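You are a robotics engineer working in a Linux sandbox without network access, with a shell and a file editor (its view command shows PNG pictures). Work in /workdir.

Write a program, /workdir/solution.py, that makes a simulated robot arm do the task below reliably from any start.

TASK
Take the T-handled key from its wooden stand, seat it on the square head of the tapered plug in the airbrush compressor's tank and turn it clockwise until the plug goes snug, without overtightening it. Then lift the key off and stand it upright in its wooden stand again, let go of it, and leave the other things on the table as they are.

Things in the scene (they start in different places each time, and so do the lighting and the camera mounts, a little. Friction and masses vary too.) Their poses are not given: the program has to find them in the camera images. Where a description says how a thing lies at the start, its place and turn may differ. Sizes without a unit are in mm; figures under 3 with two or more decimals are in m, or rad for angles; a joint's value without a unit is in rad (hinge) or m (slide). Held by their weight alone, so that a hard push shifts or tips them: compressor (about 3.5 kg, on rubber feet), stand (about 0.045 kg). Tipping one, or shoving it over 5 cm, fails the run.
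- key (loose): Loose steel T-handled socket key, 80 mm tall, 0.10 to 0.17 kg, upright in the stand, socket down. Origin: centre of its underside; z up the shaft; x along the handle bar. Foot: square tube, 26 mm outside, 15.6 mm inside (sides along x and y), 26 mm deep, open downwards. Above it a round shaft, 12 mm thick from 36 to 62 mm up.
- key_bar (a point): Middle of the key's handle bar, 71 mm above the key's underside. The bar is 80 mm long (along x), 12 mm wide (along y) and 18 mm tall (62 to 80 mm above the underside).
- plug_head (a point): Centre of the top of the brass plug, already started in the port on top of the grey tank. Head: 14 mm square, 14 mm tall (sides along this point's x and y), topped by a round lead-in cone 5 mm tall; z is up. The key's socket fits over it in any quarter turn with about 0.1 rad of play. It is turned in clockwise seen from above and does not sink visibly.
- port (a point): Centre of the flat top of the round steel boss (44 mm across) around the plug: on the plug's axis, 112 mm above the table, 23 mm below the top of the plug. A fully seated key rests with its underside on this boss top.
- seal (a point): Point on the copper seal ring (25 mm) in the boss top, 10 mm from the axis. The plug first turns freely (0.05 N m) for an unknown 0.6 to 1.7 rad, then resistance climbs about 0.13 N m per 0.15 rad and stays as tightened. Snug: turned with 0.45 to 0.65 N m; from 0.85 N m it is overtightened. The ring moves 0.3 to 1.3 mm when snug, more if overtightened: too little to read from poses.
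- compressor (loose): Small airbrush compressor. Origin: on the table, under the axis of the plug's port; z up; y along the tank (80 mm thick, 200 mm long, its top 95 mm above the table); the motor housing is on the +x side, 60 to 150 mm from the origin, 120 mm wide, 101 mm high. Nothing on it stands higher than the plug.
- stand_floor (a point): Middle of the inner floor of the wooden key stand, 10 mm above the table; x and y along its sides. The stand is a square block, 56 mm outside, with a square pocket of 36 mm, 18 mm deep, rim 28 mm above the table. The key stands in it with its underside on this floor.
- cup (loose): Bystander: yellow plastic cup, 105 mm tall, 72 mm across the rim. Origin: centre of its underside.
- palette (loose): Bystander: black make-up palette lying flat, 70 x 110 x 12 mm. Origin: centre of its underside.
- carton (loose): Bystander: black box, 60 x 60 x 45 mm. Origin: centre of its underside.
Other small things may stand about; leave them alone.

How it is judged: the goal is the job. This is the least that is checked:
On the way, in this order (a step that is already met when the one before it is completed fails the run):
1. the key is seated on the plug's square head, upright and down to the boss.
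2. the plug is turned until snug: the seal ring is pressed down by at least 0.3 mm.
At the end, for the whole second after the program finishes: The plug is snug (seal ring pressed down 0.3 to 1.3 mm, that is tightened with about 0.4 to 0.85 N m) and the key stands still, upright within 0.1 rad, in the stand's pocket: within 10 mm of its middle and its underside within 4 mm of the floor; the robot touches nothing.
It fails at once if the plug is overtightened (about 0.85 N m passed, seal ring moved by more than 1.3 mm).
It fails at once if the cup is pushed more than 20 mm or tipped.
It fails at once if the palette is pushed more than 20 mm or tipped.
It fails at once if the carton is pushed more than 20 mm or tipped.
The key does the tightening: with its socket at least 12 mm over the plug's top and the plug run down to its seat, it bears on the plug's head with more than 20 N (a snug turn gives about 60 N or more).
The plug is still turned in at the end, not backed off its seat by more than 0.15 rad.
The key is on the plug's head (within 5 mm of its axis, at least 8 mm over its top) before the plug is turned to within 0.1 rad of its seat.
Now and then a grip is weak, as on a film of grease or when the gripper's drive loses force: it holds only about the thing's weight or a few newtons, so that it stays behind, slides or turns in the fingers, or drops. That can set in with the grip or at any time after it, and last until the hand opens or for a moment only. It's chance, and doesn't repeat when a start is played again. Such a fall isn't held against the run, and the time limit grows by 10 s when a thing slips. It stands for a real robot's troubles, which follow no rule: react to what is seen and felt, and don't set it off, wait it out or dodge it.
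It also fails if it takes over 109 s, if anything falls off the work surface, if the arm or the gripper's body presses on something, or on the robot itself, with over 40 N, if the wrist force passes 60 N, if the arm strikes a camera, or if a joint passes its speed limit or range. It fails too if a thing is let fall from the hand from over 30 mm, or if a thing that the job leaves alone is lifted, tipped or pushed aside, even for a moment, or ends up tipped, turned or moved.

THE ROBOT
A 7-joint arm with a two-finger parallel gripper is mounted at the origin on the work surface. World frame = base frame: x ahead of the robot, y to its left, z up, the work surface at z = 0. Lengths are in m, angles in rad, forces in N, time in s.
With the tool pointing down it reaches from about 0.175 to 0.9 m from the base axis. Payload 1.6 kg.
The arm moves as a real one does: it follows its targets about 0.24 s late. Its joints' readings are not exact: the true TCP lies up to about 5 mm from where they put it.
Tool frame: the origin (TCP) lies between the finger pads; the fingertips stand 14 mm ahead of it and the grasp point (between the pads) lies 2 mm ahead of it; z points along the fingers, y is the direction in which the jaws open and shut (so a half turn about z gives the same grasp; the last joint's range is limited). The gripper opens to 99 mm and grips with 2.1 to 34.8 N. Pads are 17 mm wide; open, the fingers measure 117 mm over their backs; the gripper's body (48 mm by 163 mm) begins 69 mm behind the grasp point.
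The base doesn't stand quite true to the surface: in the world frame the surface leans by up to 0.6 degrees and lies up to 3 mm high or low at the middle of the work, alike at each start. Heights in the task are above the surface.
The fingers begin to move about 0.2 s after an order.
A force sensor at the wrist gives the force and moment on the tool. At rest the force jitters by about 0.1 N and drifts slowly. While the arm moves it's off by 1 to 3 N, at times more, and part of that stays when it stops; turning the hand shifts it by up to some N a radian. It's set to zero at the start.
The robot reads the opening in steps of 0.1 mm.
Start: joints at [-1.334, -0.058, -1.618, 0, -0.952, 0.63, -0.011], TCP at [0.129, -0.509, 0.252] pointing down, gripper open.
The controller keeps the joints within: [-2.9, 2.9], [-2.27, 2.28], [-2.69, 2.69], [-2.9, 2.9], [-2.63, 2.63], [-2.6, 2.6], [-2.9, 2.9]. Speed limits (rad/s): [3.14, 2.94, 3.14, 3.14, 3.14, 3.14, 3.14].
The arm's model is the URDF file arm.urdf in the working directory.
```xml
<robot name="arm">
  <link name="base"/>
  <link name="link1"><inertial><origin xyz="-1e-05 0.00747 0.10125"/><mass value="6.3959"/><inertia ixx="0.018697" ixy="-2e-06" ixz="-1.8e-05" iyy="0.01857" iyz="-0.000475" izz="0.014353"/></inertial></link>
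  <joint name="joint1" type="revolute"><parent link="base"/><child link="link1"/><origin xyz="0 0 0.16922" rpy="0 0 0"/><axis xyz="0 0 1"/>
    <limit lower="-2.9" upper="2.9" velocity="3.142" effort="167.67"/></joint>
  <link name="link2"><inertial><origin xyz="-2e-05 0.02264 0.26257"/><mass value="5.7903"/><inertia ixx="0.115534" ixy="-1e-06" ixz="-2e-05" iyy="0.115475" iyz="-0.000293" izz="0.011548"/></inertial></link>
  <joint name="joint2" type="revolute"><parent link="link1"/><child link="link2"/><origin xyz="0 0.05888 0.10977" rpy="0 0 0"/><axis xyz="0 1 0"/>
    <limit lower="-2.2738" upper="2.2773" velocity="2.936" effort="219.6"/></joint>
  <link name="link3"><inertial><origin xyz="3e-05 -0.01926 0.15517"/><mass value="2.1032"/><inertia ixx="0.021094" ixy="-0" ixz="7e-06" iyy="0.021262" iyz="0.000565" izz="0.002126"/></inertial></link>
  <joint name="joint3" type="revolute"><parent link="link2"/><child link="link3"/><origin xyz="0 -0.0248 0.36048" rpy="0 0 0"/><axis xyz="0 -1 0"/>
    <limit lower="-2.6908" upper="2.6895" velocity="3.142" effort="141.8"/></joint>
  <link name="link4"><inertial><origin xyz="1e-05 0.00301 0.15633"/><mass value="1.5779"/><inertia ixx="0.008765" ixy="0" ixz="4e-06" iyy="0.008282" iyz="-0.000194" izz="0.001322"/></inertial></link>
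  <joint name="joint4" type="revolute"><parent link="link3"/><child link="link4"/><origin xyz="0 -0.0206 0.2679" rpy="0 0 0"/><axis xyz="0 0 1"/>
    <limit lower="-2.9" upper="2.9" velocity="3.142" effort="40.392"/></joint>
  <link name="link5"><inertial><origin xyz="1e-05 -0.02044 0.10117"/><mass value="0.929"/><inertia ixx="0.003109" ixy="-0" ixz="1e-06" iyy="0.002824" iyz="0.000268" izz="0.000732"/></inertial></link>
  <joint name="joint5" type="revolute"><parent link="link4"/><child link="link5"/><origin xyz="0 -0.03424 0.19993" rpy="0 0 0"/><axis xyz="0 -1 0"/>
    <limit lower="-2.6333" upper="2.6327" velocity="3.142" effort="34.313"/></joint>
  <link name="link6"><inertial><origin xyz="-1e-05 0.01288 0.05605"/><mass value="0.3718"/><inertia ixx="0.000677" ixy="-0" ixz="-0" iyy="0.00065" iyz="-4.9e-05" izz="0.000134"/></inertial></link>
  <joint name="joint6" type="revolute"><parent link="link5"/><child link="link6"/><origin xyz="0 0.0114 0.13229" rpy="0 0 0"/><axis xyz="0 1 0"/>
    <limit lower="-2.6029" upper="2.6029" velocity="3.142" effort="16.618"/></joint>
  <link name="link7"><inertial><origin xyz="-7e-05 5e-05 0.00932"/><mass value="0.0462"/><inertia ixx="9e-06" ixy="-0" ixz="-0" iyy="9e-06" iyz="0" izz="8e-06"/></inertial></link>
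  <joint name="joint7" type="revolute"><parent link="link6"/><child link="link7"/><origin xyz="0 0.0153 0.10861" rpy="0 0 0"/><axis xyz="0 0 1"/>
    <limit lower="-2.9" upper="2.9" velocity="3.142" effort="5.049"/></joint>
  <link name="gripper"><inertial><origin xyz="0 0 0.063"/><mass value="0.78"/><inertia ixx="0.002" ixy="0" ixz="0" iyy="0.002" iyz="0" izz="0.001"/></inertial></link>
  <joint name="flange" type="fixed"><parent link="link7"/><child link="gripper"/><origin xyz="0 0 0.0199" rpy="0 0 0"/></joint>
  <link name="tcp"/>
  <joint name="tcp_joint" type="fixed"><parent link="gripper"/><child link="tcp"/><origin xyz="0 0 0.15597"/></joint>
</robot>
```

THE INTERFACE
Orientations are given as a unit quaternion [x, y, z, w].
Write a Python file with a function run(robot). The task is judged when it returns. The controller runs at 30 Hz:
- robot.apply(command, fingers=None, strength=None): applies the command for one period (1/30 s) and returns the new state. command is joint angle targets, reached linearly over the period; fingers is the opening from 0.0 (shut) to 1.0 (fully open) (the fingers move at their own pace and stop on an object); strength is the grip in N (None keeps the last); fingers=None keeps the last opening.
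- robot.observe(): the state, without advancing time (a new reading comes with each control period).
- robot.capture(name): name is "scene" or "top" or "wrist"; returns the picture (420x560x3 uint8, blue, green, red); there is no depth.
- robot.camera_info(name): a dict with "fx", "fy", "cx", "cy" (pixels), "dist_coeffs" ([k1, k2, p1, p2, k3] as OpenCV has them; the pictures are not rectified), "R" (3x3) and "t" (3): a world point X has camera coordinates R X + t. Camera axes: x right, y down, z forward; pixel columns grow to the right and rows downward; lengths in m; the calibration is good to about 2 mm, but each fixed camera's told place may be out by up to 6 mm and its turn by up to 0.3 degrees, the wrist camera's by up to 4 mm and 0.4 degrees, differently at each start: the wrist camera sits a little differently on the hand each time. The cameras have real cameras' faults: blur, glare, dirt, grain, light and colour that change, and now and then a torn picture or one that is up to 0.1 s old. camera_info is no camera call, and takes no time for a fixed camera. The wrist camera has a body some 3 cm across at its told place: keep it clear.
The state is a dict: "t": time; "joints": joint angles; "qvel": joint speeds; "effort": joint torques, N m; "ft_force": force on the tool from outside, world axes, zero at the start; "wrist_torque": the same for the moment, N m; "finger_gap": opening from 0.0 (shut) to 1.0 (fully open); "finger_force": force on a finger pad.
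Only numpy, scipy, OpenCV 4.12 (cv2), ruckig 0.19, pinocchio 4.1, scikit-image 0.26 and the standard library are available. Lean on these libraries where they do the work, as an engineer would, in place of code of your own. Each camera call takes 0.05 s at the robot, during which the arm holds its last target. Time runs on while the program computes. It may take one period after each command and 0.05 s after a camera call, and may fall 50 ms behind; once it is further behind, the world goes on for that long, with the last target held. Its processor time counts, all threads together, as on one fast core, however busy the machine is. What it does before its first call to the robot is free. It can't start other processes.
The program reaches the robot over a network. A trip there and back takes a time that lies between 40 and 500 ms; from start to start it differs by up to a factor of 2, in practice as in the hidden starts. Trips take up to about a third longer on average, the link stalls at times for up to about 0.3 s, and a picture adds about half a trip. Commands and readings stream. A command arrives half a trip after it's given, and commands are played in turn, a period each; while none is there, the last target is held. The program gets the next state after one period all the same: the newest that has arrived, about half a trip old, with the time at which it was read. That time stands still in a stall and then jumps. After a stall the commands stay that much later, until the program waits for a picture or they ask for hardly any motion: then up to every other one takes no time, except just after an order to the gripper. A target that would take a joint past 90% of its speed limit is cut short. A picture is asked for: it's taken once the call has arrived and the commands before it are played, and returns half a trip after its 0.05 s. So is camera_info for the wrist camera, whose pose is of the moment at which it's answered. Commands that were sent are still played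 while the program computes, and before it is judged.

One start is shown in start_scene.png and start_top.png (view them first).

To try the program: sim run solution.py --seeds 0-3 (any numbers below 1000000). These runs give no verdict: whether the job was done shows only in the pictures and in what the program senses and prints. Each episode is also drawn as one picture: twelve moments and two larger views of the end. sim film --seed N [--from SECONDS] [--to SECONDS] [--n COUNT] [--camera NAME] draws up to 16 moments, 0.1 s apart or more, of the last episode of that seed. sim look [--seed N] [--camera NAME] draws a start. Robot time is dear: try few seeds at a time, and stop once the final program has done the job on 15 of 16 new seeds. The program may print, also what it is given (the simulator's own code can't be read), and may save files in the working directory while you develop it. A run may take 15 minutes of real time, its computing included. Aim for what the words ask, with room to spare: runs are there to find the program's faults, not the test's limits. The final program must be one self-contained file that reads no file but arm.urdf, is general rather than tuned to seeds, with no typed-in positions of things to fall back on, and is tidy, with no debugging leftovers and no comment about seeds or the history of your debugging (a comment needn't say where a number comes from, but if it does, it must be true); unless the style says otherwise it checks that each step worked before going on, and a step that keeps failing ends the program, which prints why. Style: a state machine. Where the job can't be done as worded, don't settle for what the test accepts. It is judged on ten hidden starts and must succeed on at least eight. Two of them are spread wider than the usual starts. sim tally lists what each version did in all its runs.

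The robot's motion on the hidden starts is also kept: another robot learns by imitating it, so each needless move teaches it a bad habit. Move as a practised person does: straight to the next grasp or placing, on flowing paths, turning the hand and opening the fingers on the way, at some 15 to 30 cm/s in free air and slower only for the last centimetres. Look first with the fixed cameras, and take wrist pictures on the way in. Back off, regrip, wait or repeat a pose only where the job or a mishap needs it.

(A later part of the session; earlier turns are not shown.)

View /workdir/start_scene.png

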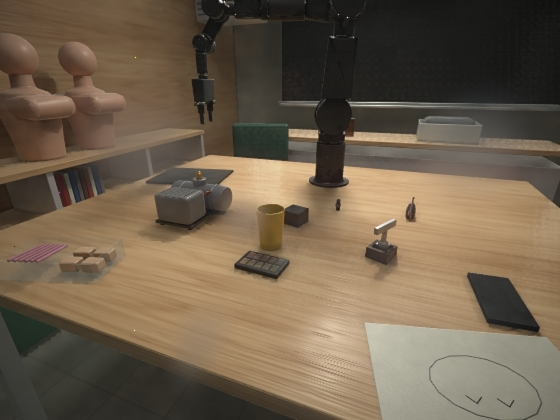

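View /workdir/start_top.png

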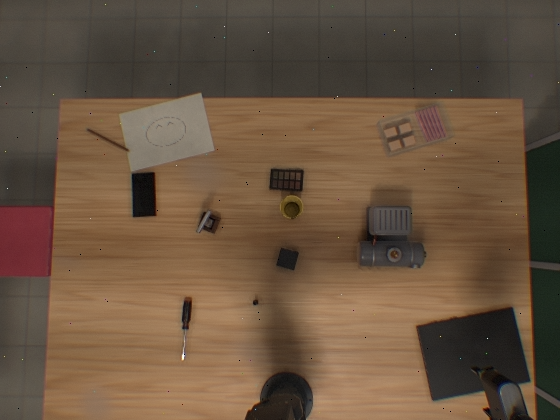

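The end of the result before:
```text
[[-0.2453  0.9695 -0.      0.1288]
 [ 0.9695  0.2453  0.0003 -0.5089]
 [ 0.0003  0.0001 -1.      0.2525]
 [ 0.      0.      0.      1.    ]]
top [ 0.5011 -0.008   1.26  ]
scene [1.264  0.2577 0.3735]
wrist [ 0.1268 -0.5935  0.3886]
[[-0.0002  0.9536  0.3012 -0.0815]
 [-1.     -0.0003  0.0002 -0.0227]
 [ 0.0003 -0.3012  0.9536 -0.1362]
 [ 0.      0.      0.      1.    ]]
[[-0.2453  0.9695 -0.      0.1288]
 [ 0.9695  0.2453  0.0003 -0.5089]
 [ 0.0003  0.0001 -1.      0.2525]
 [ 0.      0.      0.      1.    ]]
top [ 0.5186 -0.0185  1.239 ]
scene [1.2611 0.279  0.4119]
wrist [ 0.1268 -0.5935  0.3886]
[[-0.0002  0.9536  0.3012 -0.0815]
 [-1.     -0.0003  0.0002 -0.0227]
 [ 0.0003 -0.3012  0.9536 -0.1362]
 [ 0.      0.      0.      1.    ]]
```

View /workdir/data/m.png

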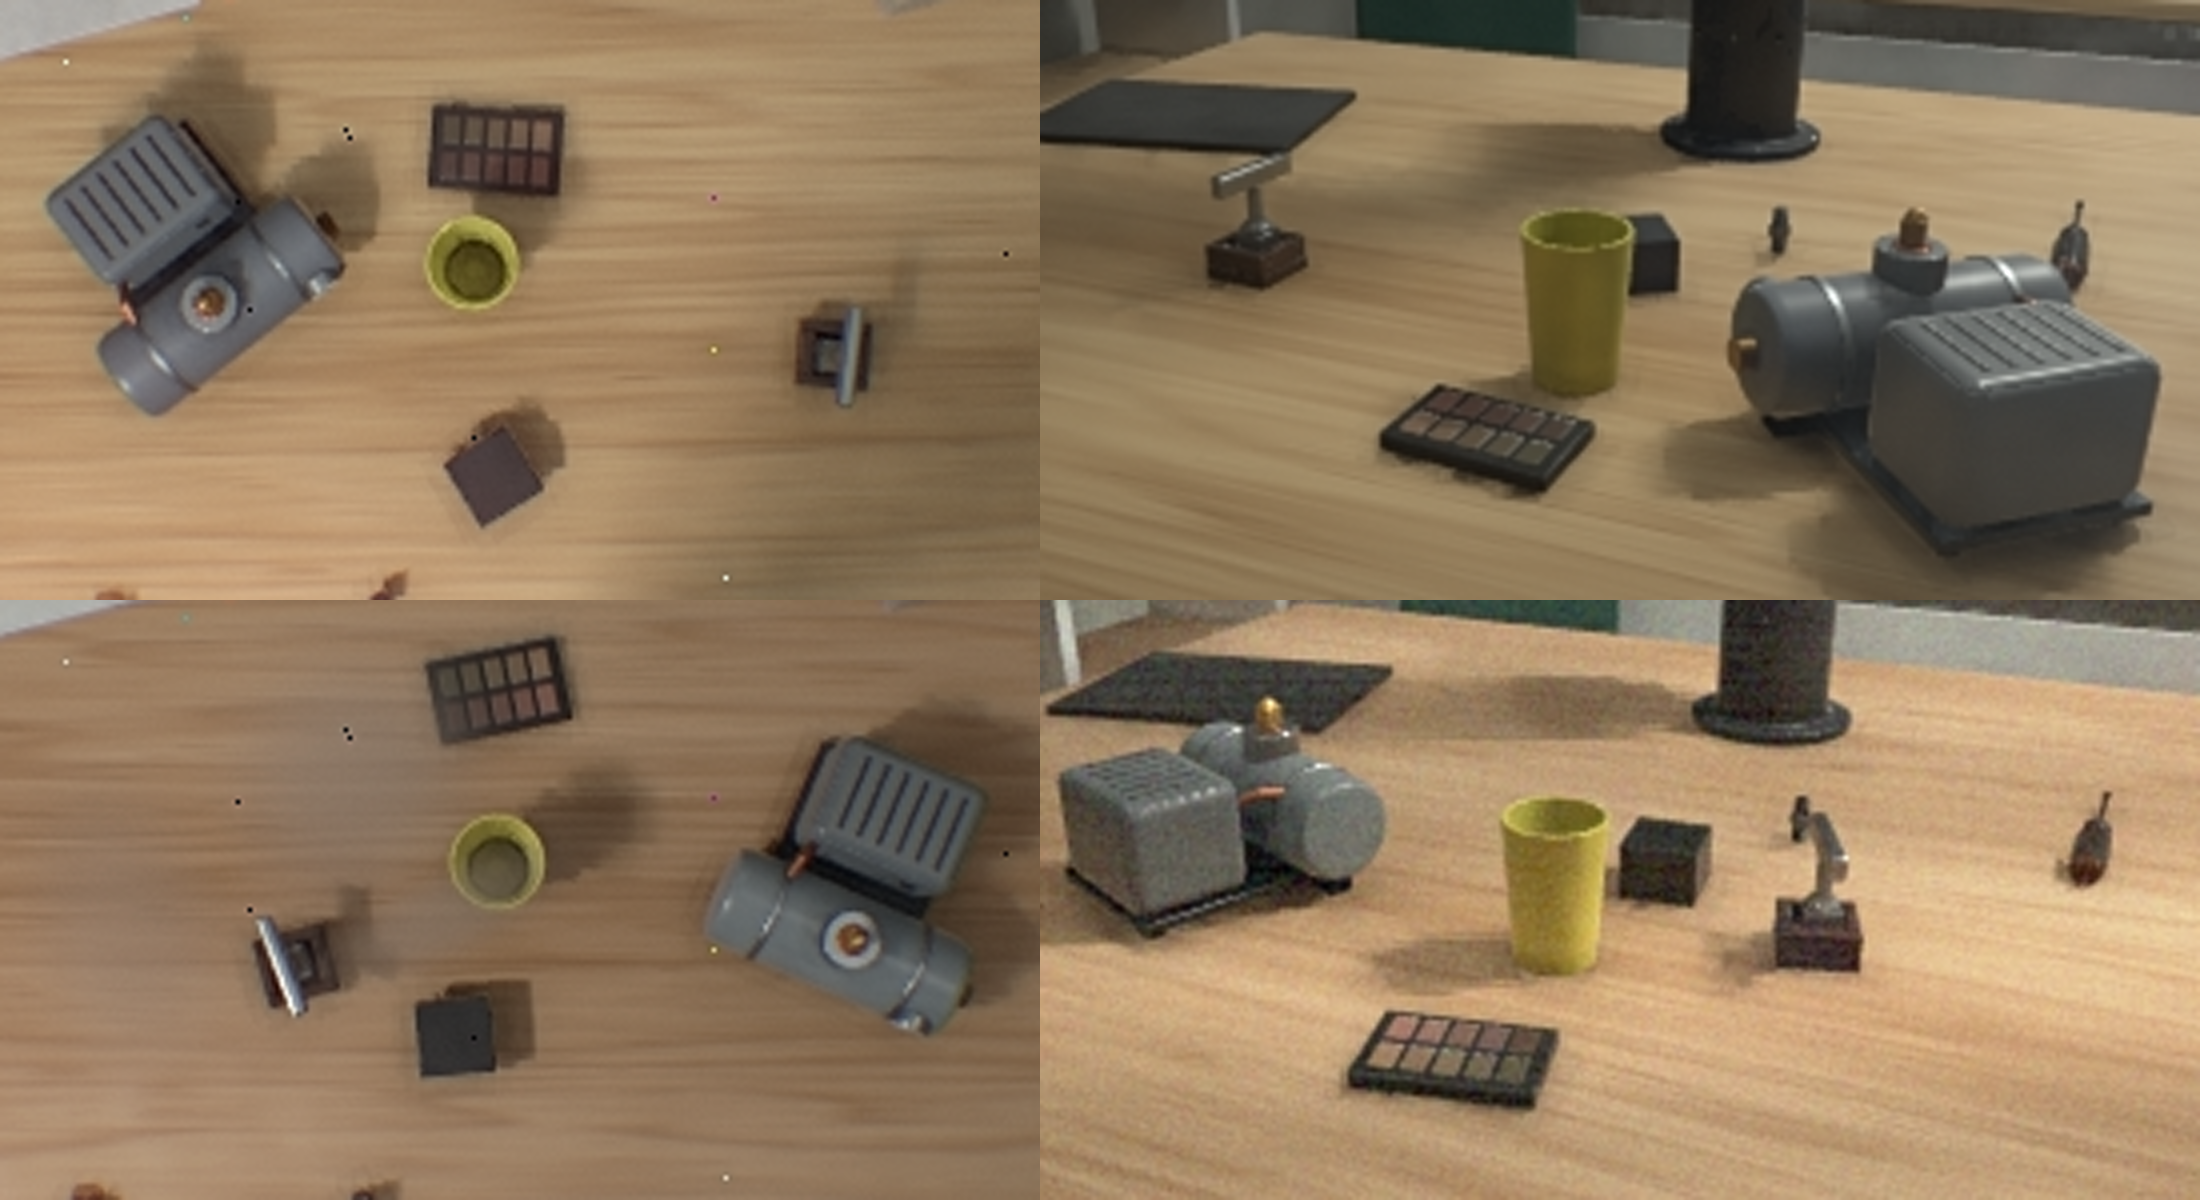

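```bash
cd /workdir; mkdir -p data/look; time for s in $(seq 0 79); do p=$(sim look --seed $s --camera top | awk '{print $2}'); mv $p data/look/top_$s.png; done; ls data/look | wc -l; sim tally
```

```text
80
version 1, dev/probe.py: 2 runs, on seeds 0-1; peak wrist force 0 N, highest fall 0 mm, largest shift of a thing to be left alone 0 mm
The program as it stands hasn't run.

real	2m22.906s
user	0m2.407s
sys	0m0.592s
```

```bash
cd /workdir; python3 -c "
import cv2,numpy as np
for k in range(2):
  ims=[cv2.imread(f'data/look/top_{i}.png')[140:330,130:470] for i in range(14+k*30,44+k*30)]
  cv2.imwrite(f'data/m{k}.png',np.vstack([np.hstack(ims[i*5:i*5+5]) for i in range(6)]))"
```

View /workdir/data/m0.png

View /workdir/data/m1.png

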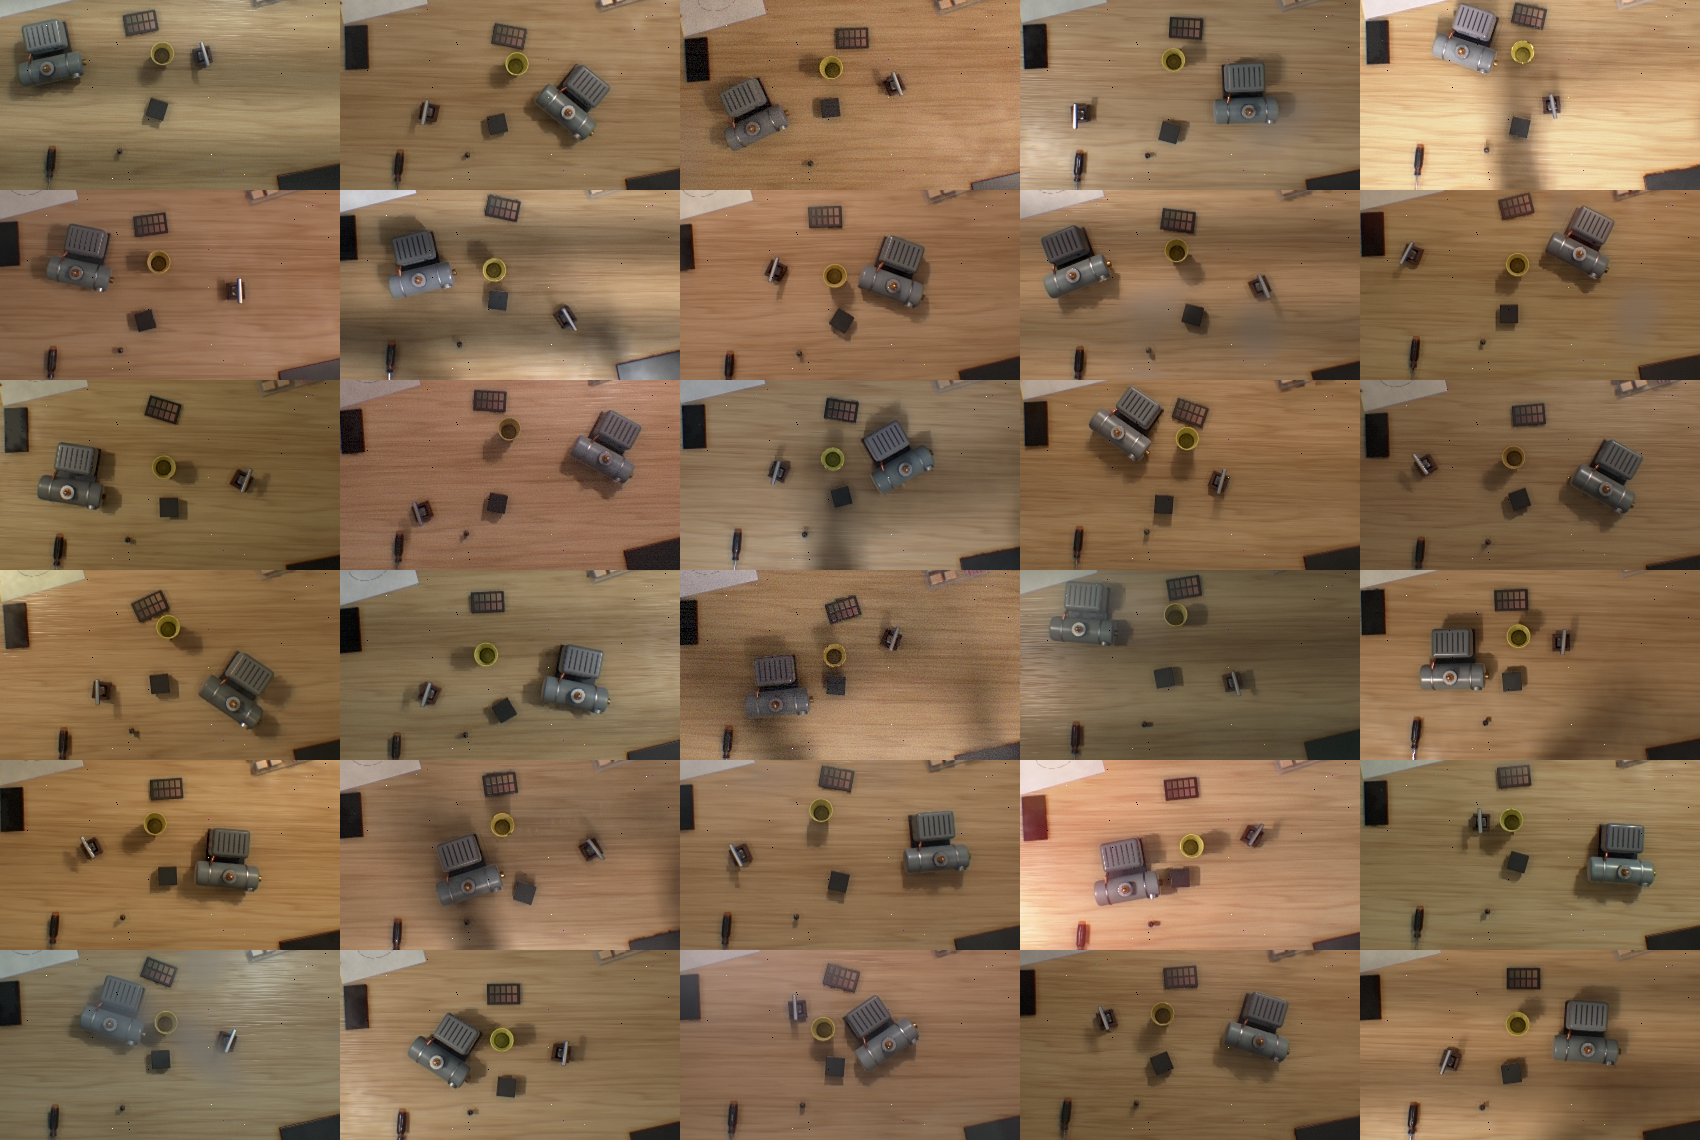

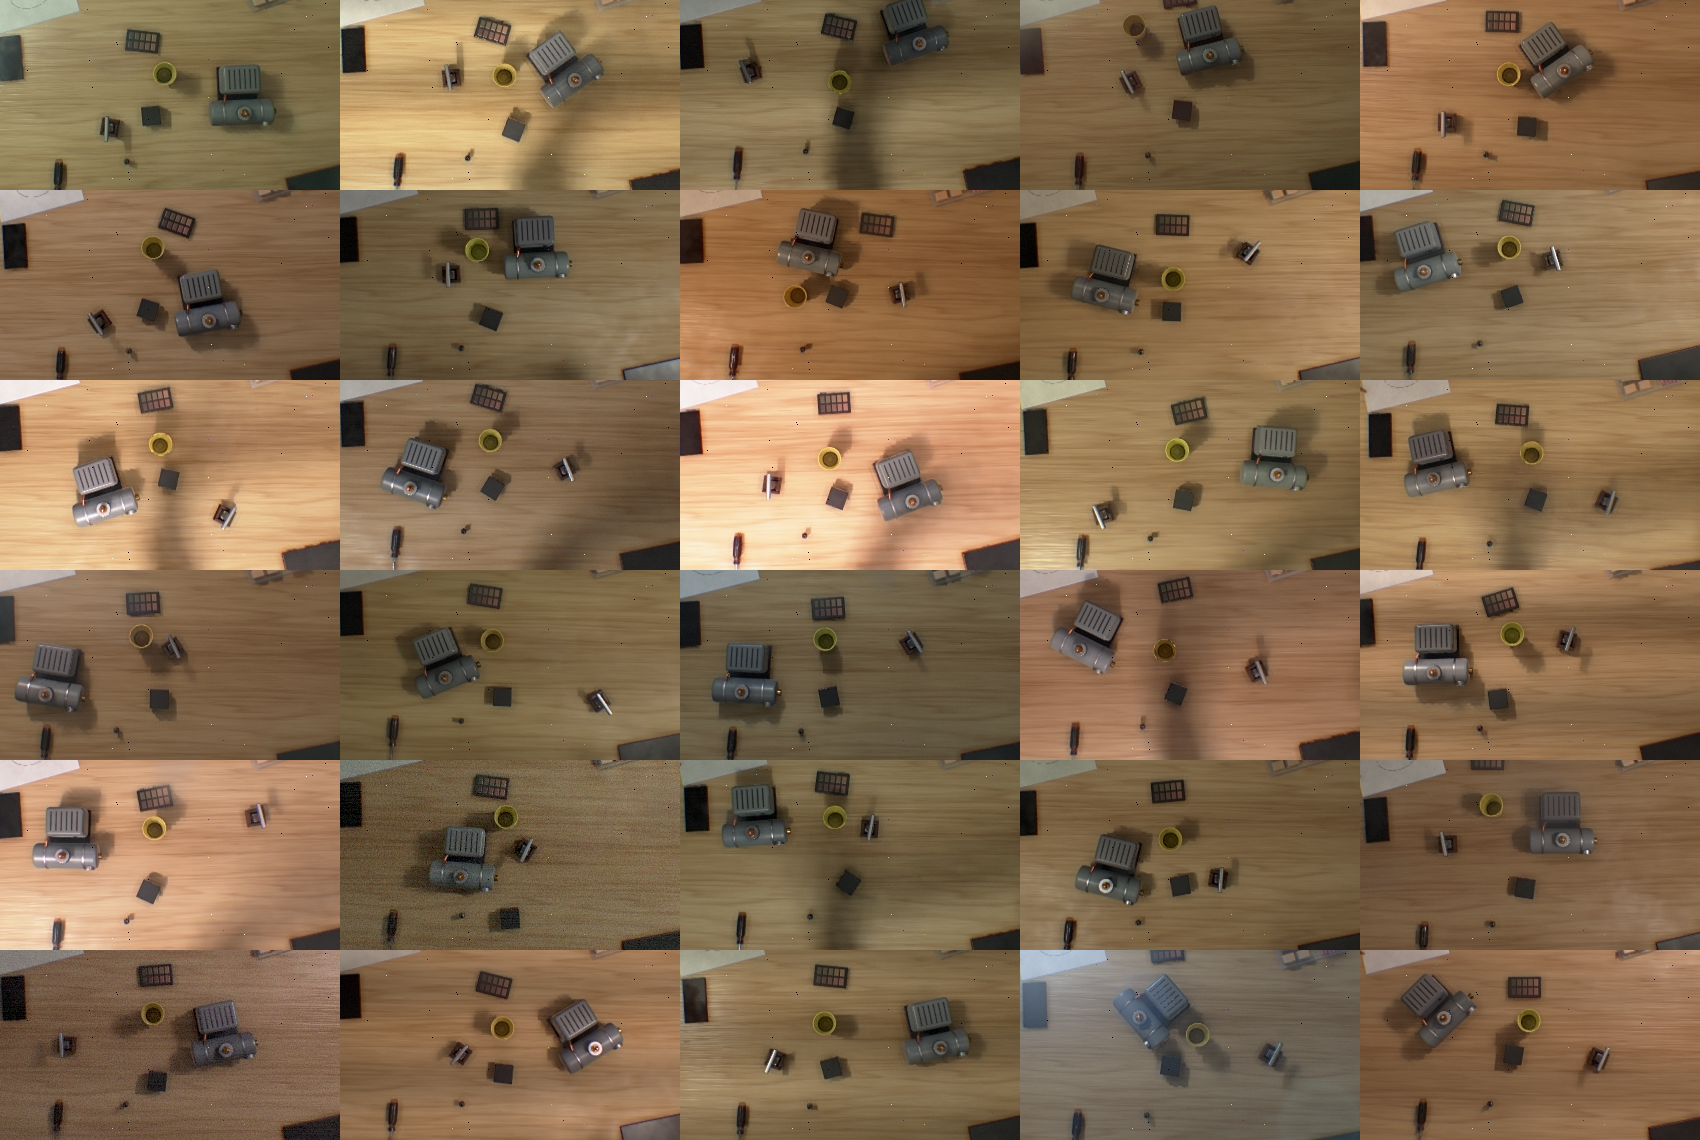

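```bash
cd /workdir; cat > dev/coarse.py <<'E'
import numpy as np, cv2
from scipy.spatial.transform import Rotation

def rot_z(a):
    c, s = np.cos(a), np.sin(a)
    return np.array([[c, -s, 0.0], [s, c, 0.0], [0.0, 0.0, 1.0]])

class View:
    def __init__(self, image, info, pose=None):
        self.image = image
        self.f = np.array([info["fx"], info["fy"]])
        self.c = np.array([info["cx"], info["cy"]])
        self.dist = np.asarray(info["dist_coeffs"], float)
        if pose is None:
            self.R, self.t = np.asarray(info["R"]), np.asarray(info["t"])
        else:
            self.R, self.t = pose[:3, :3].T, -pose[:3, :3].T @ pose[:3, 3]
        self.eye = -self.R.T @ self.t

    def project(self, points):
        p = points @ self.R.T + self.t
        xy = p[..., :2] / np.maximum(p[..., 2:], 1e-3)
        r2 = np.minimum((xy * xy).sum(-1, keepdims=True), 1.5)
        k1, k2, _, _, k3 = self.dist
        return xy * (1 + r2 * (k1 + r2 * (k2 + r2 * k3))) * self.f + self.c

    def plan(self, image, xs, ys, z):
        """The image redrawn on the level plane at height z; rows are xs, columns ys."""
        grid = np.stack(np.broadcast_arrays(xs[:, None], ys[None, :], z), -1)
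        return cv2.remap(image, self.project(grid).astype(np.float32), None, cv2.INTER_LINEAR, borderMode=cv2.BORDER_REPLICATE)

def despeckle(image):
    med = cv2.medianBlur(image, 3)
    kernel = np.ones((3, 3), np.uint8); kernel[1, 1] = 0
    hi, lo = cv2.dilate(image, kernel), cv2.erode(image, kernel)
    return np.clip(image, lo, hi)

def contrast(image):
    """Log colour relative to the table around."""
    small = cv2.resize(image, None, fx=0.25, fy=0.25, interpolation=cv2.INTER_AREA)
    table = cv2.resize(cv2.medianBlur(small, 31), image.shape[1::-1])
    return np.log((despeckle(image).astype(np.float32) + 10) / (table.astype(np.float32) + 10))

def soft_box(gx, gy, yaw, centre, half, step):
    c, s = np.cos(yaw), np.sin(yaw)
    u, v = c * gx + s * gy - centre[0], -s * gx + c * gy - centre[1]
    return (np.clip((half[0] - abs(u)) / step + 0.5, 0, 1) * np.clip((half[1] - abs(v)) / step + 0.5, 0, 1)).astype(np.float32)

WORK_X, WORK_Y = (0.15, 0.85), (-0.55, 0.55)

def find_compressor(view, feat):
    step, r = 0.006, 30
    xs = np.arange(WORK_X[0] - r * step, WORK_X[1] + r * step, step)
    ys = np.arange(WORK_Y[0] - r * step, WORK_Y[1] + r * step, step)
    grey = cv2.GaussianBlur(feat[..., 0] - feat[..., 2], (0, 0), 1.0)
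    plan = view.plan(grey, xs, ys, 0.075)
    gx, gy = np.mgrid[-r:r + 1, -r:r + 1] * step
    best = (-1,)
    for yaw in np.arange(-np.pi, np.pi, np.pi / 30):
        t = np.maximum(soft_box(gx, gy, yaw, (0, 0), (0.04, 0.1), step), soft_box(gx, gy, yaw, (0.105, 0), (0.045, 0.06), step))
        t = np.maximum(t, 0.5 * soft_box(gx, gy, yaw, (0.05, 0), (0.02, 0.06), step))
        _, s, _, (j, i) = cv2.minMaxLoc(cv2.matchTemplate(plan, t, cv2.TM_CCOEFF_NORMED))
        if s > best[0]:
            best = (s, xs[i + r], ys[j + r], yaw)
    return best

def find_key(view, feat, avoid):
    step, r, slack = 0.003, 18, 6
    xs, ys = np.arange(*WORK_X, step), np.arange(*WORK_Y, step)
    dark = view.plan(-feat[..., 1:].mean(-1), xs, ys, 0.028)
    blob = cv2.GaussianBlur(dark, (0, 0), 0.015 / step) - cv2.GaussianBlur(dark, (0, 0), 0.03 / step)
    ii, jj = np.nonzero(blob == cv2.dilate(blob, np.ones((15, 15))))
    order = np.argsort(-blob[ii, jj])[:16]
    gx, gy = np.mgrid[-r:r + 1, -r:r + 1] * step
    span = np.arange(-r - slack, r + slack + 1) * step
    found = []
    for x, y in zip(xs[ii[order]], ys[jj[order]]):
        plan = view.plan(feat, x + span, y + span, 0.028)
        red, blue = np.ascontiguousarray(plan[..., 2]), np.ascontiguousarray(plan[..., 0])
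        grey = blue - red
        shift = (np.array([x, y]) - view.eye[:2]) * (0.076 - 0.028) / (view.eye[2] - 0.076)
        best = (-9,)
        for yaw in np.arange(-np.pi / 2, np.pi / 2, np.pi / 30):
            stand = soft_box(gx, gy, yaw, (0, 0), (0.028, 0.028), 1.5*step)
            foot = soft_box(gx, gy, yaw, (0, 0), (0.012, 0.012), 1.5*step)
            bar = soft_box(gx - shift[0], gy - shift[1], yaw, (0, 0), (0.041, 0.007), 1.5*step)
            base = (-stand + 0.4 * foot) * (1 - bar)
            s = (cv2.matchTemplate(red, base - 0.2 * bar, cv2.TM_CCOEFF_NORMED) + cv2.matchTemplate(blue, base + 0.5 * bar, cv2.TM_CCOEFF_NORMED)) / 2
            _, s, _, (j, i) = cv2.minMaxLoc(s)
            if s > best[0]:
                best = (s, x + span[i + r], y + span[j + r], yaw)
        found.append(best)
    return sorted(found, reverse=True)
if __name__ == '__main__':
    import pickle, glob, time
    cv2.setNumThreads(1)
    info = pickle.load(open(sorted(glob.glob('data/probe*'))[1], 'rb'))['top_info']
    tiles = []
    for s in range(80):
        im = cv2.imread(f'data/look/top_{s}.png'); v = View(im, info)
        t0 = time.time(); f = contrast(im); c = find_compressor(v, f); t1 = time.time(); k = find_key(v, f, c); t2 = time.time()
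        print(s, np.round(c, 3), np.round(k[0], 3), np.round(k[1][:3], 2), '%.2f %.2f' % (t1 - t0, t2 - t1))
        row=[]
        for (x, y, yaw), z, h in ((c[1:], 0.112, 0.06), (k[0][1:], 0.076, 0.06)):
            g = np.linspace(-h, h, 100); p = v.plan(im, x + g, y + g, z)
            cv2.line(p, (50, 50), (int(50 + 45 * np.sin(yaw)), int(50 + 45 * np.cos(yaw))), (0, 255, 0), 1); row.append(p)
        tiles.append(np.hstack(row))
    cv2.imwrite('data/m.png', np.vstack([np.hstack(tiles[i * 8:i * 8 + 8]) for i in range(10)]))
E
python3 dev/coarse.py
```

View /workdir/data/m.png

```text
0 [ 0.925  0.522 -0.268 -0.419] [0.743 0.504 0.161 0.314] [0.63 0.29 0.33] 0.04 0.31
1 [0.914 0.552 0.212 0.628] [ 0.874  0.51  -0.277 -0.105] [0.65 0.29 0.31] 0.04 0.31
2 [ 0.876  0.564 -0.19  -0.314] [ 0.684  0.453  0.323 -0.524] [0.67 0.29 0.33] 0.04 0.31
3 [ 0.758  0.6    0.122 -0.105] [ 0.836  0.45  -0.349 -0.419] [0.65 0.32 0.3 ] 0.04 0.32
4 [ 0.814  0.474 -0.13  -0.209] [ 0.803  0.549  0.284 -0.419] [0.63 0.42 0.03] 0.04 0.32
5 [ 0.833  0.462  0.146 -0.419] [ 0.85   0.585 -0.31  -0.524] [0.64 0.3  0.32] 0.04 0.32
6 [ 0.892  0.492 -0.232  0.314] [ 0.837  0.501  0.2   -0.314] [0.69 0.47 0.02] 0.04 0.32
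7 [ 0.894  0.432  0.272 -0.314] [ 0.818  0.504 -0.271  0.314] [ 0.62  0.43 -0.  ] 0.04 0.32
8 [ 0.79   0.456 -0.19   0.314] [ 0.863  0.456  0.173 -0.209] [0.84 0.46 0.17] 0.04 0.32
9 [ 0.86   0.588  0.188 -0.314] [ 0.84   0.504 -0.208  0.419] [ 0.66  0.45 -0.04] 0.04 0.32
10 [ 0.907  0.576 -0.262 -0.628] [0.739 0.456 0.137 0.419] [0.66 0.33 0.33] 0.04 0.31
11 [ 0.842  0.564 -0.244 -0.524] [ 0.78   0.465  0.164 -0.419] [ 0.61  0.45 -0.03] 0.04 0.32
12 [ 0.885  0.414  0.266 -0.524] [ 0.677  0.516 -0.112 -0.524] [0.66 0.47 0.05] 0.04 0.31
13 [ 0.828  0.492  0.128 -0.209] [ 0.687  0.552 -0.145 -0.628] [0.67 0.29 0.31] 0.04 0.32
14 [0.862 0.606 0.314 0.209] [ 0.698  0.645 -0.163  0.314] [0.68 0.31 0.34] 0.04 0.32
15 [ 0.816  0.468 -0.226 -0.733] [ 0.846  0.468  0.209 -0.209] [0.67 0.3  0.31] 0.04 0.33
16 [0.886 0.426 0.23  0.419] [ 0.71   0.555 -0.196  0.419] [0.64 0.48 0.01] 0.04 0.33
17 [ 0.888  0.474 -0.226  0.   ] [ 0.677  0.468  0.281 -0.   ] [0.6  0.31 0.31] 0.04 0.33
18 [ 0.768  0.654  0.152 -0.314] [ 0.82   0.492 -0.124  0.105] [0.64 0.33 0.31] 0.04 0.33
19 [ 0.903  0.564  0.23  -0.209] [0.678 0.408 0.026 0.209] [0.64 0.28 0.34] 0.04 0.32
20 [0.922 0.54  0.218 0.209] [ 0.761  0.42  -0.232  0.524] [ 0.61  0.47 -0.02] 0.04 0.31
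21 [ 0.807  0.516 -0.184 -0.314] [ 0.839  0.57   0.182 -0.419] [0.67 0.27 0.34] 0.04 0.31
22 [0.901 0.552 0.296 0.419] [ 0.867  0.516 -0.28   0.419] [0.66 0.29 0.31] 0.04 0.32
23 [ 0.794  0.612 -0.208 -0.419] [ 0.783  0.624  0.329 -0.524] [0.66 0.43 0.01] 0.04 0.32
24 [ 0.827  0.474  0.254 -0.105] [ 0.835  0.501 -0.286 -0.419] [0.67 0.29 0.31] 0.04 0.31
25 [ 0.927  0.57  -0.34  -0.524] [0.82  0.405 0.23  0.314] [ 0.67  0.43 -0.01] 0.04 0.31
26 [ 0.881  0.54  -0.22   0.524] [ 0.854  0.537  0.173 -0.314] [ 0.7   0.45 -0.03] 0.04 0.31
27 [ 0.848  0.654  0.164 -0.628] [ 0.799  0.498 -0.148 -0.314] [0.7  0.43 0.03] 0.04 0.31
28 [ 0.913  0.48  -0.28  -0.524] [0.78  0.555 0.281 0.524] [0.64 0.55 0.28] 0.04 0.31
29 [ 0.918  0.408 -0.238 -0.628] [ 0.711  0.441  0.167 -0.   ] [0.65 0.28 0.29] 0.04 0.31
30 [ 0.904  0.432 -0.256 -0.209] [ 0.85   0.432  0.206 -0.314] [0.65 0.26 0.32] 0.04 0.31
31 [0.803 0.408 0.17  0.105] [ 0.837  0.603 -0.19  -0.314] [0.65 0.29 0.34] 0.04 0.31
32 [ 0.764  0.63   0.266 -0.105] [ 0.795  0.468 -0.193  0.209] [0.66 0.29 0.32] 0.04 0.31
33 [0.86  0.492 0.188 0.   ] [ 0.858  0.597 -0.157 -0.105] [0.64 0.32 0.32] 0.04 0.31
34 [ 0.869  0.456 -0.232 -0.105] [0.848 0.546 0.2   0.524] [0.67 0.3  0.33] 0.04 0.31
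35 [0.824 0.432 0.074 0.314] [ 0.842  0.543 -0.313  0.628] [0.64 0.29 0.32] 0.04 0.31
36 [ 0.917  0.51  -0.322  0.   ] [0.797 0.525 0.299 0.419] [0.66 0.29 0.35] 0.04 0.31
37 [0.826 0.42  0.146 0.105] [ 0.852  0.582 -0.256 -0.524] [0.6  0.27 0.3 ] 0.04 0.31
38 [ 0.901  0.474 -0.334 -0.105] [ 0.668  0.315  0.314 -0.   ] [ 0.64  0.5  -0.02] 0.04 0.32
39 [ 0.855  0.582  0.128 -0.314] [ 0.796  0.531 -0.238 -0.419] [0.7  0.29 0.33] 0.04 0.31
40 [ 0.873  0.474  0.17  -0.628] [ 0.826  0.498 -0.223 -0.105] [ 0.63  0.39 -0.04] 0.04 0.32
41 [ 0.851  0.522 -0.172  0.628] [0.785 0.636 0.116 0.105] [0.64 0.3  0.33] 0.04 0.31
42 [ 0.932  0.528 -0.262 -0.314] [0.815 0.606 0.212 0.314] [0.66 0.31 0.35] 0.04 0.31
43 [ 0.912  0.51  -0.226 -0.105] [ 0.718  0.477  0.203 -0.314] [0.64 0.31 0.33] 0.04 0.31
44 [ 0.91   0.468 -0.268  0.   ] [ 0.731  0.42   0.14  -0.105] [0.65 0.46 0.01] 0.04 0.31
45 [ 0.869  0.57  -0.25   0.628] [0.783 0.579 0.134 0.105] [0.65 0.3  0.31] 0.04 0.31
46 [ 0.895  0.678 -0.262  0.314] [0.725 0.6   0.266 0.314] [ 0.64  0.45 -0.03] 0.04 0.31
47 [ 0.92   0.642 -0.112  0.209] [0.779 0.564 0.137 0.419] [0.66 0.29 0.31] 0.04 0.31
48 [ 0.815  0.6   -0.154  0.628] [ 0.704  0.435  0.215 -0.   ] [0.64 0.31 0.31] 0.04 0.31
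49 [ 0.883  0.42  -0.166  0.209] [0.748 0.405 0.173 0.524] [0.67 0.28 0.3 ] 0.04 0.31
50 [ 0.798  0.582 -0.142  0.105] [ 0.859  0.558  0.137 -0.   ] [0.65 0.42 0.01] 0.04 0.31
51 [ 0.757  0.606  0.074 -0.209] [ 0.81   0.495 -0.214  0.209] [0.61 0.3  0.32] 0.04 0.31
52 [ 0.907  0.498  0.212 -0.314] [ 0.772  0.621 -0.241 -0.628] [0.65 0.44 0.01] 0.04 0.31
53 [0.897 0.564 0.26  0.314] [0.68  0.294 0.341 0.105] [0.63 0.49 0.01] 0.04 0.30
54 [0.876 0.42  0.152 0.314] [ 0.722  0.393 -0.232 -0.524] [ 0.61  0.51 -0.05] 0.04 0.31
55 [ 0.838  0.486  0.242 -0.314] [ 0.781  0.543 -0.232  0.419] [0.64 0.32 0.32] 0.04 0.31
56 [ 0.864  0.444 -0.232  0.314] [ 0.845  0.495  0.197 -0.105] [ 0.66  0.45 -0.01] 0.04 0.31
57 [ 0.913  0.522 -0.31  -0.105] [ 0.627  0.297  0.299 -0.   ] [0.62 0.4  0.23] 0.04 0.31
58 [0.826 0.51  0.236 0.209] [ 0.86   0.438 -0.301 -0.314] [ 0.66  0.44 -0.07] 0.04 0.31
59 [ 0.818  0.438  0.314 -0.105] [0.681 0.285 0.35  0.105] [ 0.65  0.57 -0.07] 0.04 0.31
60 [0.825 0.486 0.146 0.314] [ 0.715  0.408 -0.337  0.524] [ 0.64  0.42 -0.03] 0.04 0.31
61 [0.842 0.444 0.272 0.   ] [ 0.778  0.588 -0.256  0.524] [0.67 0.28 0.33] 0.04 0.30
62 [ 0.905  0.57   0.278 -0.419] [ 0.795  0.501 -0.271  0.419] [ 0.66  0.43 -0.01] 0.04 0.31
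63 [0.878 0.504 0.242 0.   ] [ 0.814  0.6   -0.175 -0.314] [0.69 0.29 0.34] 0.04 0.31
64 [0.831 0.522 0.266 0.   ] [ 0.817  0.645 -0.337  0.209] [0.65 0.28 0.31] 0.04 0.31
65 [ 0.77   0.462  0.098 -0.105] [ 0.698  0.534 -0.1   -0.419] [0.63 0.3  0.34] 0.04 0.31
66 [0.824 0.594 0.242 0.105] [ 0.876  0.606 -0.118 -0.209] [ 0.64  0.43 -0.05] 0.04 0.31
67 [ 0.844  0.438  0.206 -0.314] [ 0.859  0.447 -0.148 -0.105] [0.65 0.29 0.34] 0.04 0.30
68 [ 0.864  0.57  -0.148  0.   ] [0.8   0.558 0.212 0.105] [ 0.61  0.42 -0.04] 0.04 0.31
69 [ 0.884  0.51  -0.22   0.209] [ 0.798  0.525  0.281 -0.   ] [ 0.65  0.41 -0.01] 0.04 0.31
70 [ 0.899  0.51  -0.304  0.524] [ 0.823  0.495  0.101 -0.628] [0.66 0.31 0.33] 0.04 0.31
71 [ 0.903  0.516 -0.322  0.209] [ 0.693  0.483  0.185 -0.419] [0.67 0.3  0.3 ] 0.04 0.31
72 [ 0.816  0.606  0.098 -0.838] [ 0.79   0.489 -0.313 -0.524] [0.63 0.27 0.31] 0.04 0.30
73 [0.9   0.6   0.206 0.733] [ 0.718  0.474 -0.274 -0.419] [0.67 0.31 0.3 ] 0.04 0.31
74 [0.89  0.516 0.212 0.524] [ 0.763  0.423 -0.109  0.314] [0.68 0.27 0.34] 0.04 0.31
75 [ 0.879  0.546 -0.19   0.209] [0.815 0.606 0.134 0.419] [0.79 0.61 0.13] 0.04 0.31
76 [ 0.849  0.45  -0.136  0.   ] [0.811 0.498 0.323 0.524] [0.68 0.45 0.07] 0.04 0.30
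77 [ 0.858  0.426  0.254 -0.105] [ 0.815  0.423 -0.334 -0.628] [0.66 0.3  0.31] 0.04 0.30
78 [0.931 0.456 0.194 0.524] [ 0.844  0.618 -0.217 -0.209] [ 0.62  0.46 -0.03] 0.04 0.30
79 [ 0.802  0.54   0.266 -0.209] [ 0.765  0.624 -0.163 -0.209] [0.65 0.29 0.33] 0.04 0.31
```

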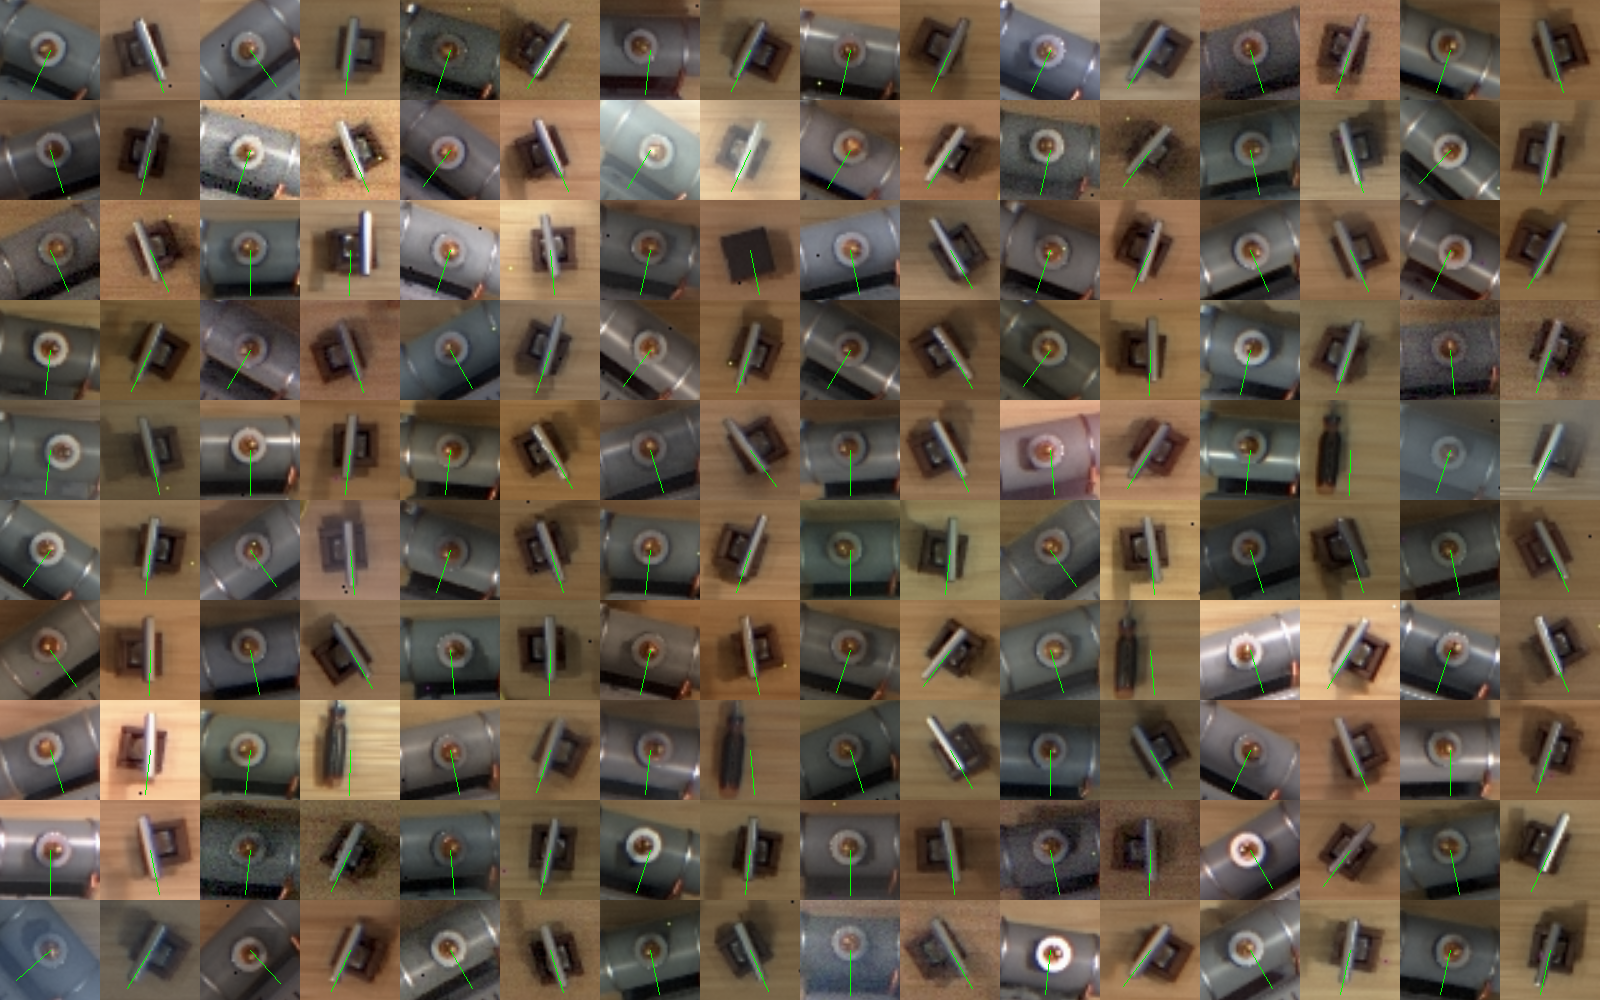

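```bash
cd /workdir; cat > dev/armlib.py <<'E'
import pinocchio as pin
from ruckig import InputParameter, Ruckig, Trajectory
DT = 1 / 30
DOWN = np.diag([-1.0, 1.0, -1.0])
def tool_rotation(yaw, tilt=0.0):
    return Rotation.from_euler("ZY", [yaw, tilt]).as_matrix() @ DOWN

def profile(duration_speed, acc, jerk):
    inp, traj = InputParameter(1), Trajectory(1)
    inp.current_position, inp.target_position = [0.0], [1.0]
    inp.max_velocity, inp.max_acceleration, inp.max_jerk = [duration_speed], [acc], [jerk]
    Ruckig(1).calculate(inp, traj)
    n = int(np.ceil(traj.duration / DT))
    return np.array([traj.at_time(traj.duration * (i + 1) / n)[0][0] for i in range(n)])

class Arm:
    def __init__(self, robot):
        self.robot = robot
        self.model = pin.buildModelFromUrdf("arm.urdf")
        self.data = self.model.createData()
        self.frame = self.model.getFrameId("tcp")
        self.state = robot.observe()
        self.q = np.array(self.state["joints"]); self.rest = self.q.copy()
        T = self.fk(self.q)
        self.goal = np.r_[T[:3, 3], np.arctan2(-T[0, 1], T[1, 1]), 0.0]
        self.log = []
        self.tag = ''
    def fk(self, q):
        pin.framesForwardKinematics(self.model, self.data, np.asarray(q))
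        return self.data.oMf[self.frame].homogeneous
    def ik(self, goal, q):
        R = tool_rotation(*goal[3:])
        q = q.copy()
        for i in range(4):
            T = self.fk(q)
            err = np.r_[goal[:3] - T[:3, 3], pin.log3(R @ T[:3, :3].T)]
            J = pin.computeFrameJacobian(self.model, self.data, q, self.frame, pin.LOCAL_WORLD_ALIGNED)
            W = np.array([1, 1, 1, 0.05, 1, 1, 1.0])
            inv = W[:, None] * J.T @ np.linalg.inv(J * W @ J.T + 1e-6 * np.eye(6))
            q += inv @ err
        return q
    def step(self, goal, fingers=None, strength=None):
        self.goal = np.array(goal); self.q = self.ik(self.goal, self.q)
        self.state = self.robot.apply(self.q, fingers, strength)
        self.log.append(dict(self.state, goal=self.goal.copy(), cmd=self.q.copy(), tag=self.tag, tcp=self.fk(self.state['joints'])))
    def path(self, legs):
        at, start, parts, end = self.goal, 0, [], 0
        for goal, speed, overlap in legs:
            d = np.array(goal) - at
            size = max(np.linalg.norm(d[:3]), np.linalg.norm(d[3:]) * 0.2, 1e-4)
            s = profile(speed / size, 0.8 / size, 4.0 / size)
            start = max(start, end - int(overlap / DT)); parts.append((start, s, d)); end = max(end, start + len(s)); at = np.array(goal)
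        out = np.tile(self.goal, (end, 1))
        for start, s, d in parts:
            out[start:] += np.r_[s, np.ones(end - start - len(s))][:, None] * d
        return out
    def move(self, *legs, fingers=None):
        for g in self.path(legs): self.step(g, fingers)
    def hold(self, t, fingers=None, strength=None):
        for _ in range(int(t / DT)): self.step(self.goal, fingers, strength)
E
cat > dev/d1_main.py <<'E'
import pickle, time
def run(robot):
    arm = Arm(robot); pics = []
    def snap(name):
        arm.hold(0.5); im = robot.capture('wrist'); s = robot.observe()
        pics.append(dict(name=name, im=im, T=arm.fk(s['joints']), gap=s['finger_gap']))
    top = View(robot.capture('top'), robot.camera_info('top')); f = contrast(top.image)
    winfo = robot.camera_info('wrist'); T0 = arm.fk(robot.observe()['joints'])
    c = find_compressor(top, f); k = find_key(top, f, c)[0]; print(c, k)
    _, kx, ky, kyaw = k; _, cx, cy, cyaw = c
    arm.tag='go'
    arm.move(([kx, ky, 0.2, kyaw, 0], 0.3, 0), ([kx, ky, 0.13, kyaw, 0], 0.2, 0.7), fingers=0.45)
    snap('key130')
    arm.move(([kx, ky, 0.105, kyaw, 0], 0.1, 0)); snap('key105')
    arm.move(([kx, ky, 0.073, kyaw, 0], 0.05, 0)); snap('key73')
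    arm.tag='close'
    arm.hold(1.2, 0.0, 34); snap('grip')
    arm.tag='lift'
    arm.move(([kx, ky, 0.235, kyaw, 0], 0.2, 0)); snap('lifted')
    u = np.array([np.cos(kyaw), np.sin(kyaw)]); v = np.array([-u[1], u[0]])
    for a, b, z in ((0.04, 0.0, 0.225), (0.03, 0.03, 0.225), (0.0, 0.0, 0.235), (0.0, 0.03, 0.225)):
        p = np.array([cx, cy]) - a * u + b * v
        arm.move(([*p, z, kyaw, 0], 0.25, 0)); snap(f'plug {a} {b} {z}')
    arm.tag='spin'
    arm.move(([*p, z, kyaw + 1.2, 0], 0.2, 0)); snap('spun'); 
    arm.move(([*p, z, kyaw - 1.2, 0], 0.15, 0)); snap('spun2')
    arm.tag='back'
    arm.move(([kx, ky, 0.235, kyaw, 0], 0.25, 0), ([kx, ky, 0.11, kyaw, 0], 0.2, 0.2)); snap('back')
    arm.move(([kx, ky, 0.074, kyaw, 0], 0.04, 0)); arm.hold(1.0, 0.45); arm.move(([kx, ky, 0.13, kyaw, 0], 0.1, 0)); snap('end')
    pickle.dump(dict(log=arm.log, pics=pics, winfo=winfo, T0=T0, c=c, k=k), open('/workdir/data/d1_%03d_%03d.pkl' % (kx*1000, cx*1000), 'wb'))
E
(sed '/^if __name__/,$d' dev/coarse.py; cat dev/armlib.py dev/d1_main.py) > dev/d1.py; sim run dev/d1.py --seeds 0-2
```

```text
seed 0: ran (34.95 s, 0.37 s of it while the program computed)
  peaks (forces smoothed over 0.04 s; joint_speed as a share of its limit): {'wrist_N': 2.21, 'joint_speed': 0.32}
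  printed:
    (0.9243603348731995, np.float64(0.5219999999999998), np.float64(-0.26799999999999957), np.float64(-0.41887902047863523)) (0.7434457540512085, np.float64(0.5040000000000003), np.float64(0.1610000000000006), np.float64(0.314159265358978))
seed 1: ran (36.5 s, 0.37 s of it while the program computed)
  peaks (forces smoothed over 0.04 s; joint_speed as a share of its limit): {'wrist_N': 1.99, 'joint_speed': 0.33}
  printed:
    (0.9207972288131714, np.float64(0.5459999999999998), np.float64(0.23000000000000087), np.float64(0.628318530717964)) (0.8694369792938232, np.float64(0.5010000000000003), np.float64(-0.2649999999999998), np.float64(-0.1047197551196608))
seed 2: ran (35.75 s, 0.37 s of it while the program computed)
  peaks (forces smoothed over 0.04 s; joint_speed as a share of its limit): {'wrist_N': 1.94, 'joint_speed': 0.31}
  printed:
    (0.8868113160133362, np.float64(0.5699999999999998), np.float64(-0.1959999999999995), np.float64(-0.2094395102393154)) (0.6384595632553101, np.float64(0.4440000000000003), np.float64(0.32600000000000073), np.float64(-0.5235987755982996))
seed 0 drawn, picture: /workdir/pics/film_5_0.png
seed 1 drawn, picture: /workdir/pics/film_5_1.png
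seed 2 drawn, picture: /workdir/pics/film_5_2.png
3 run
```

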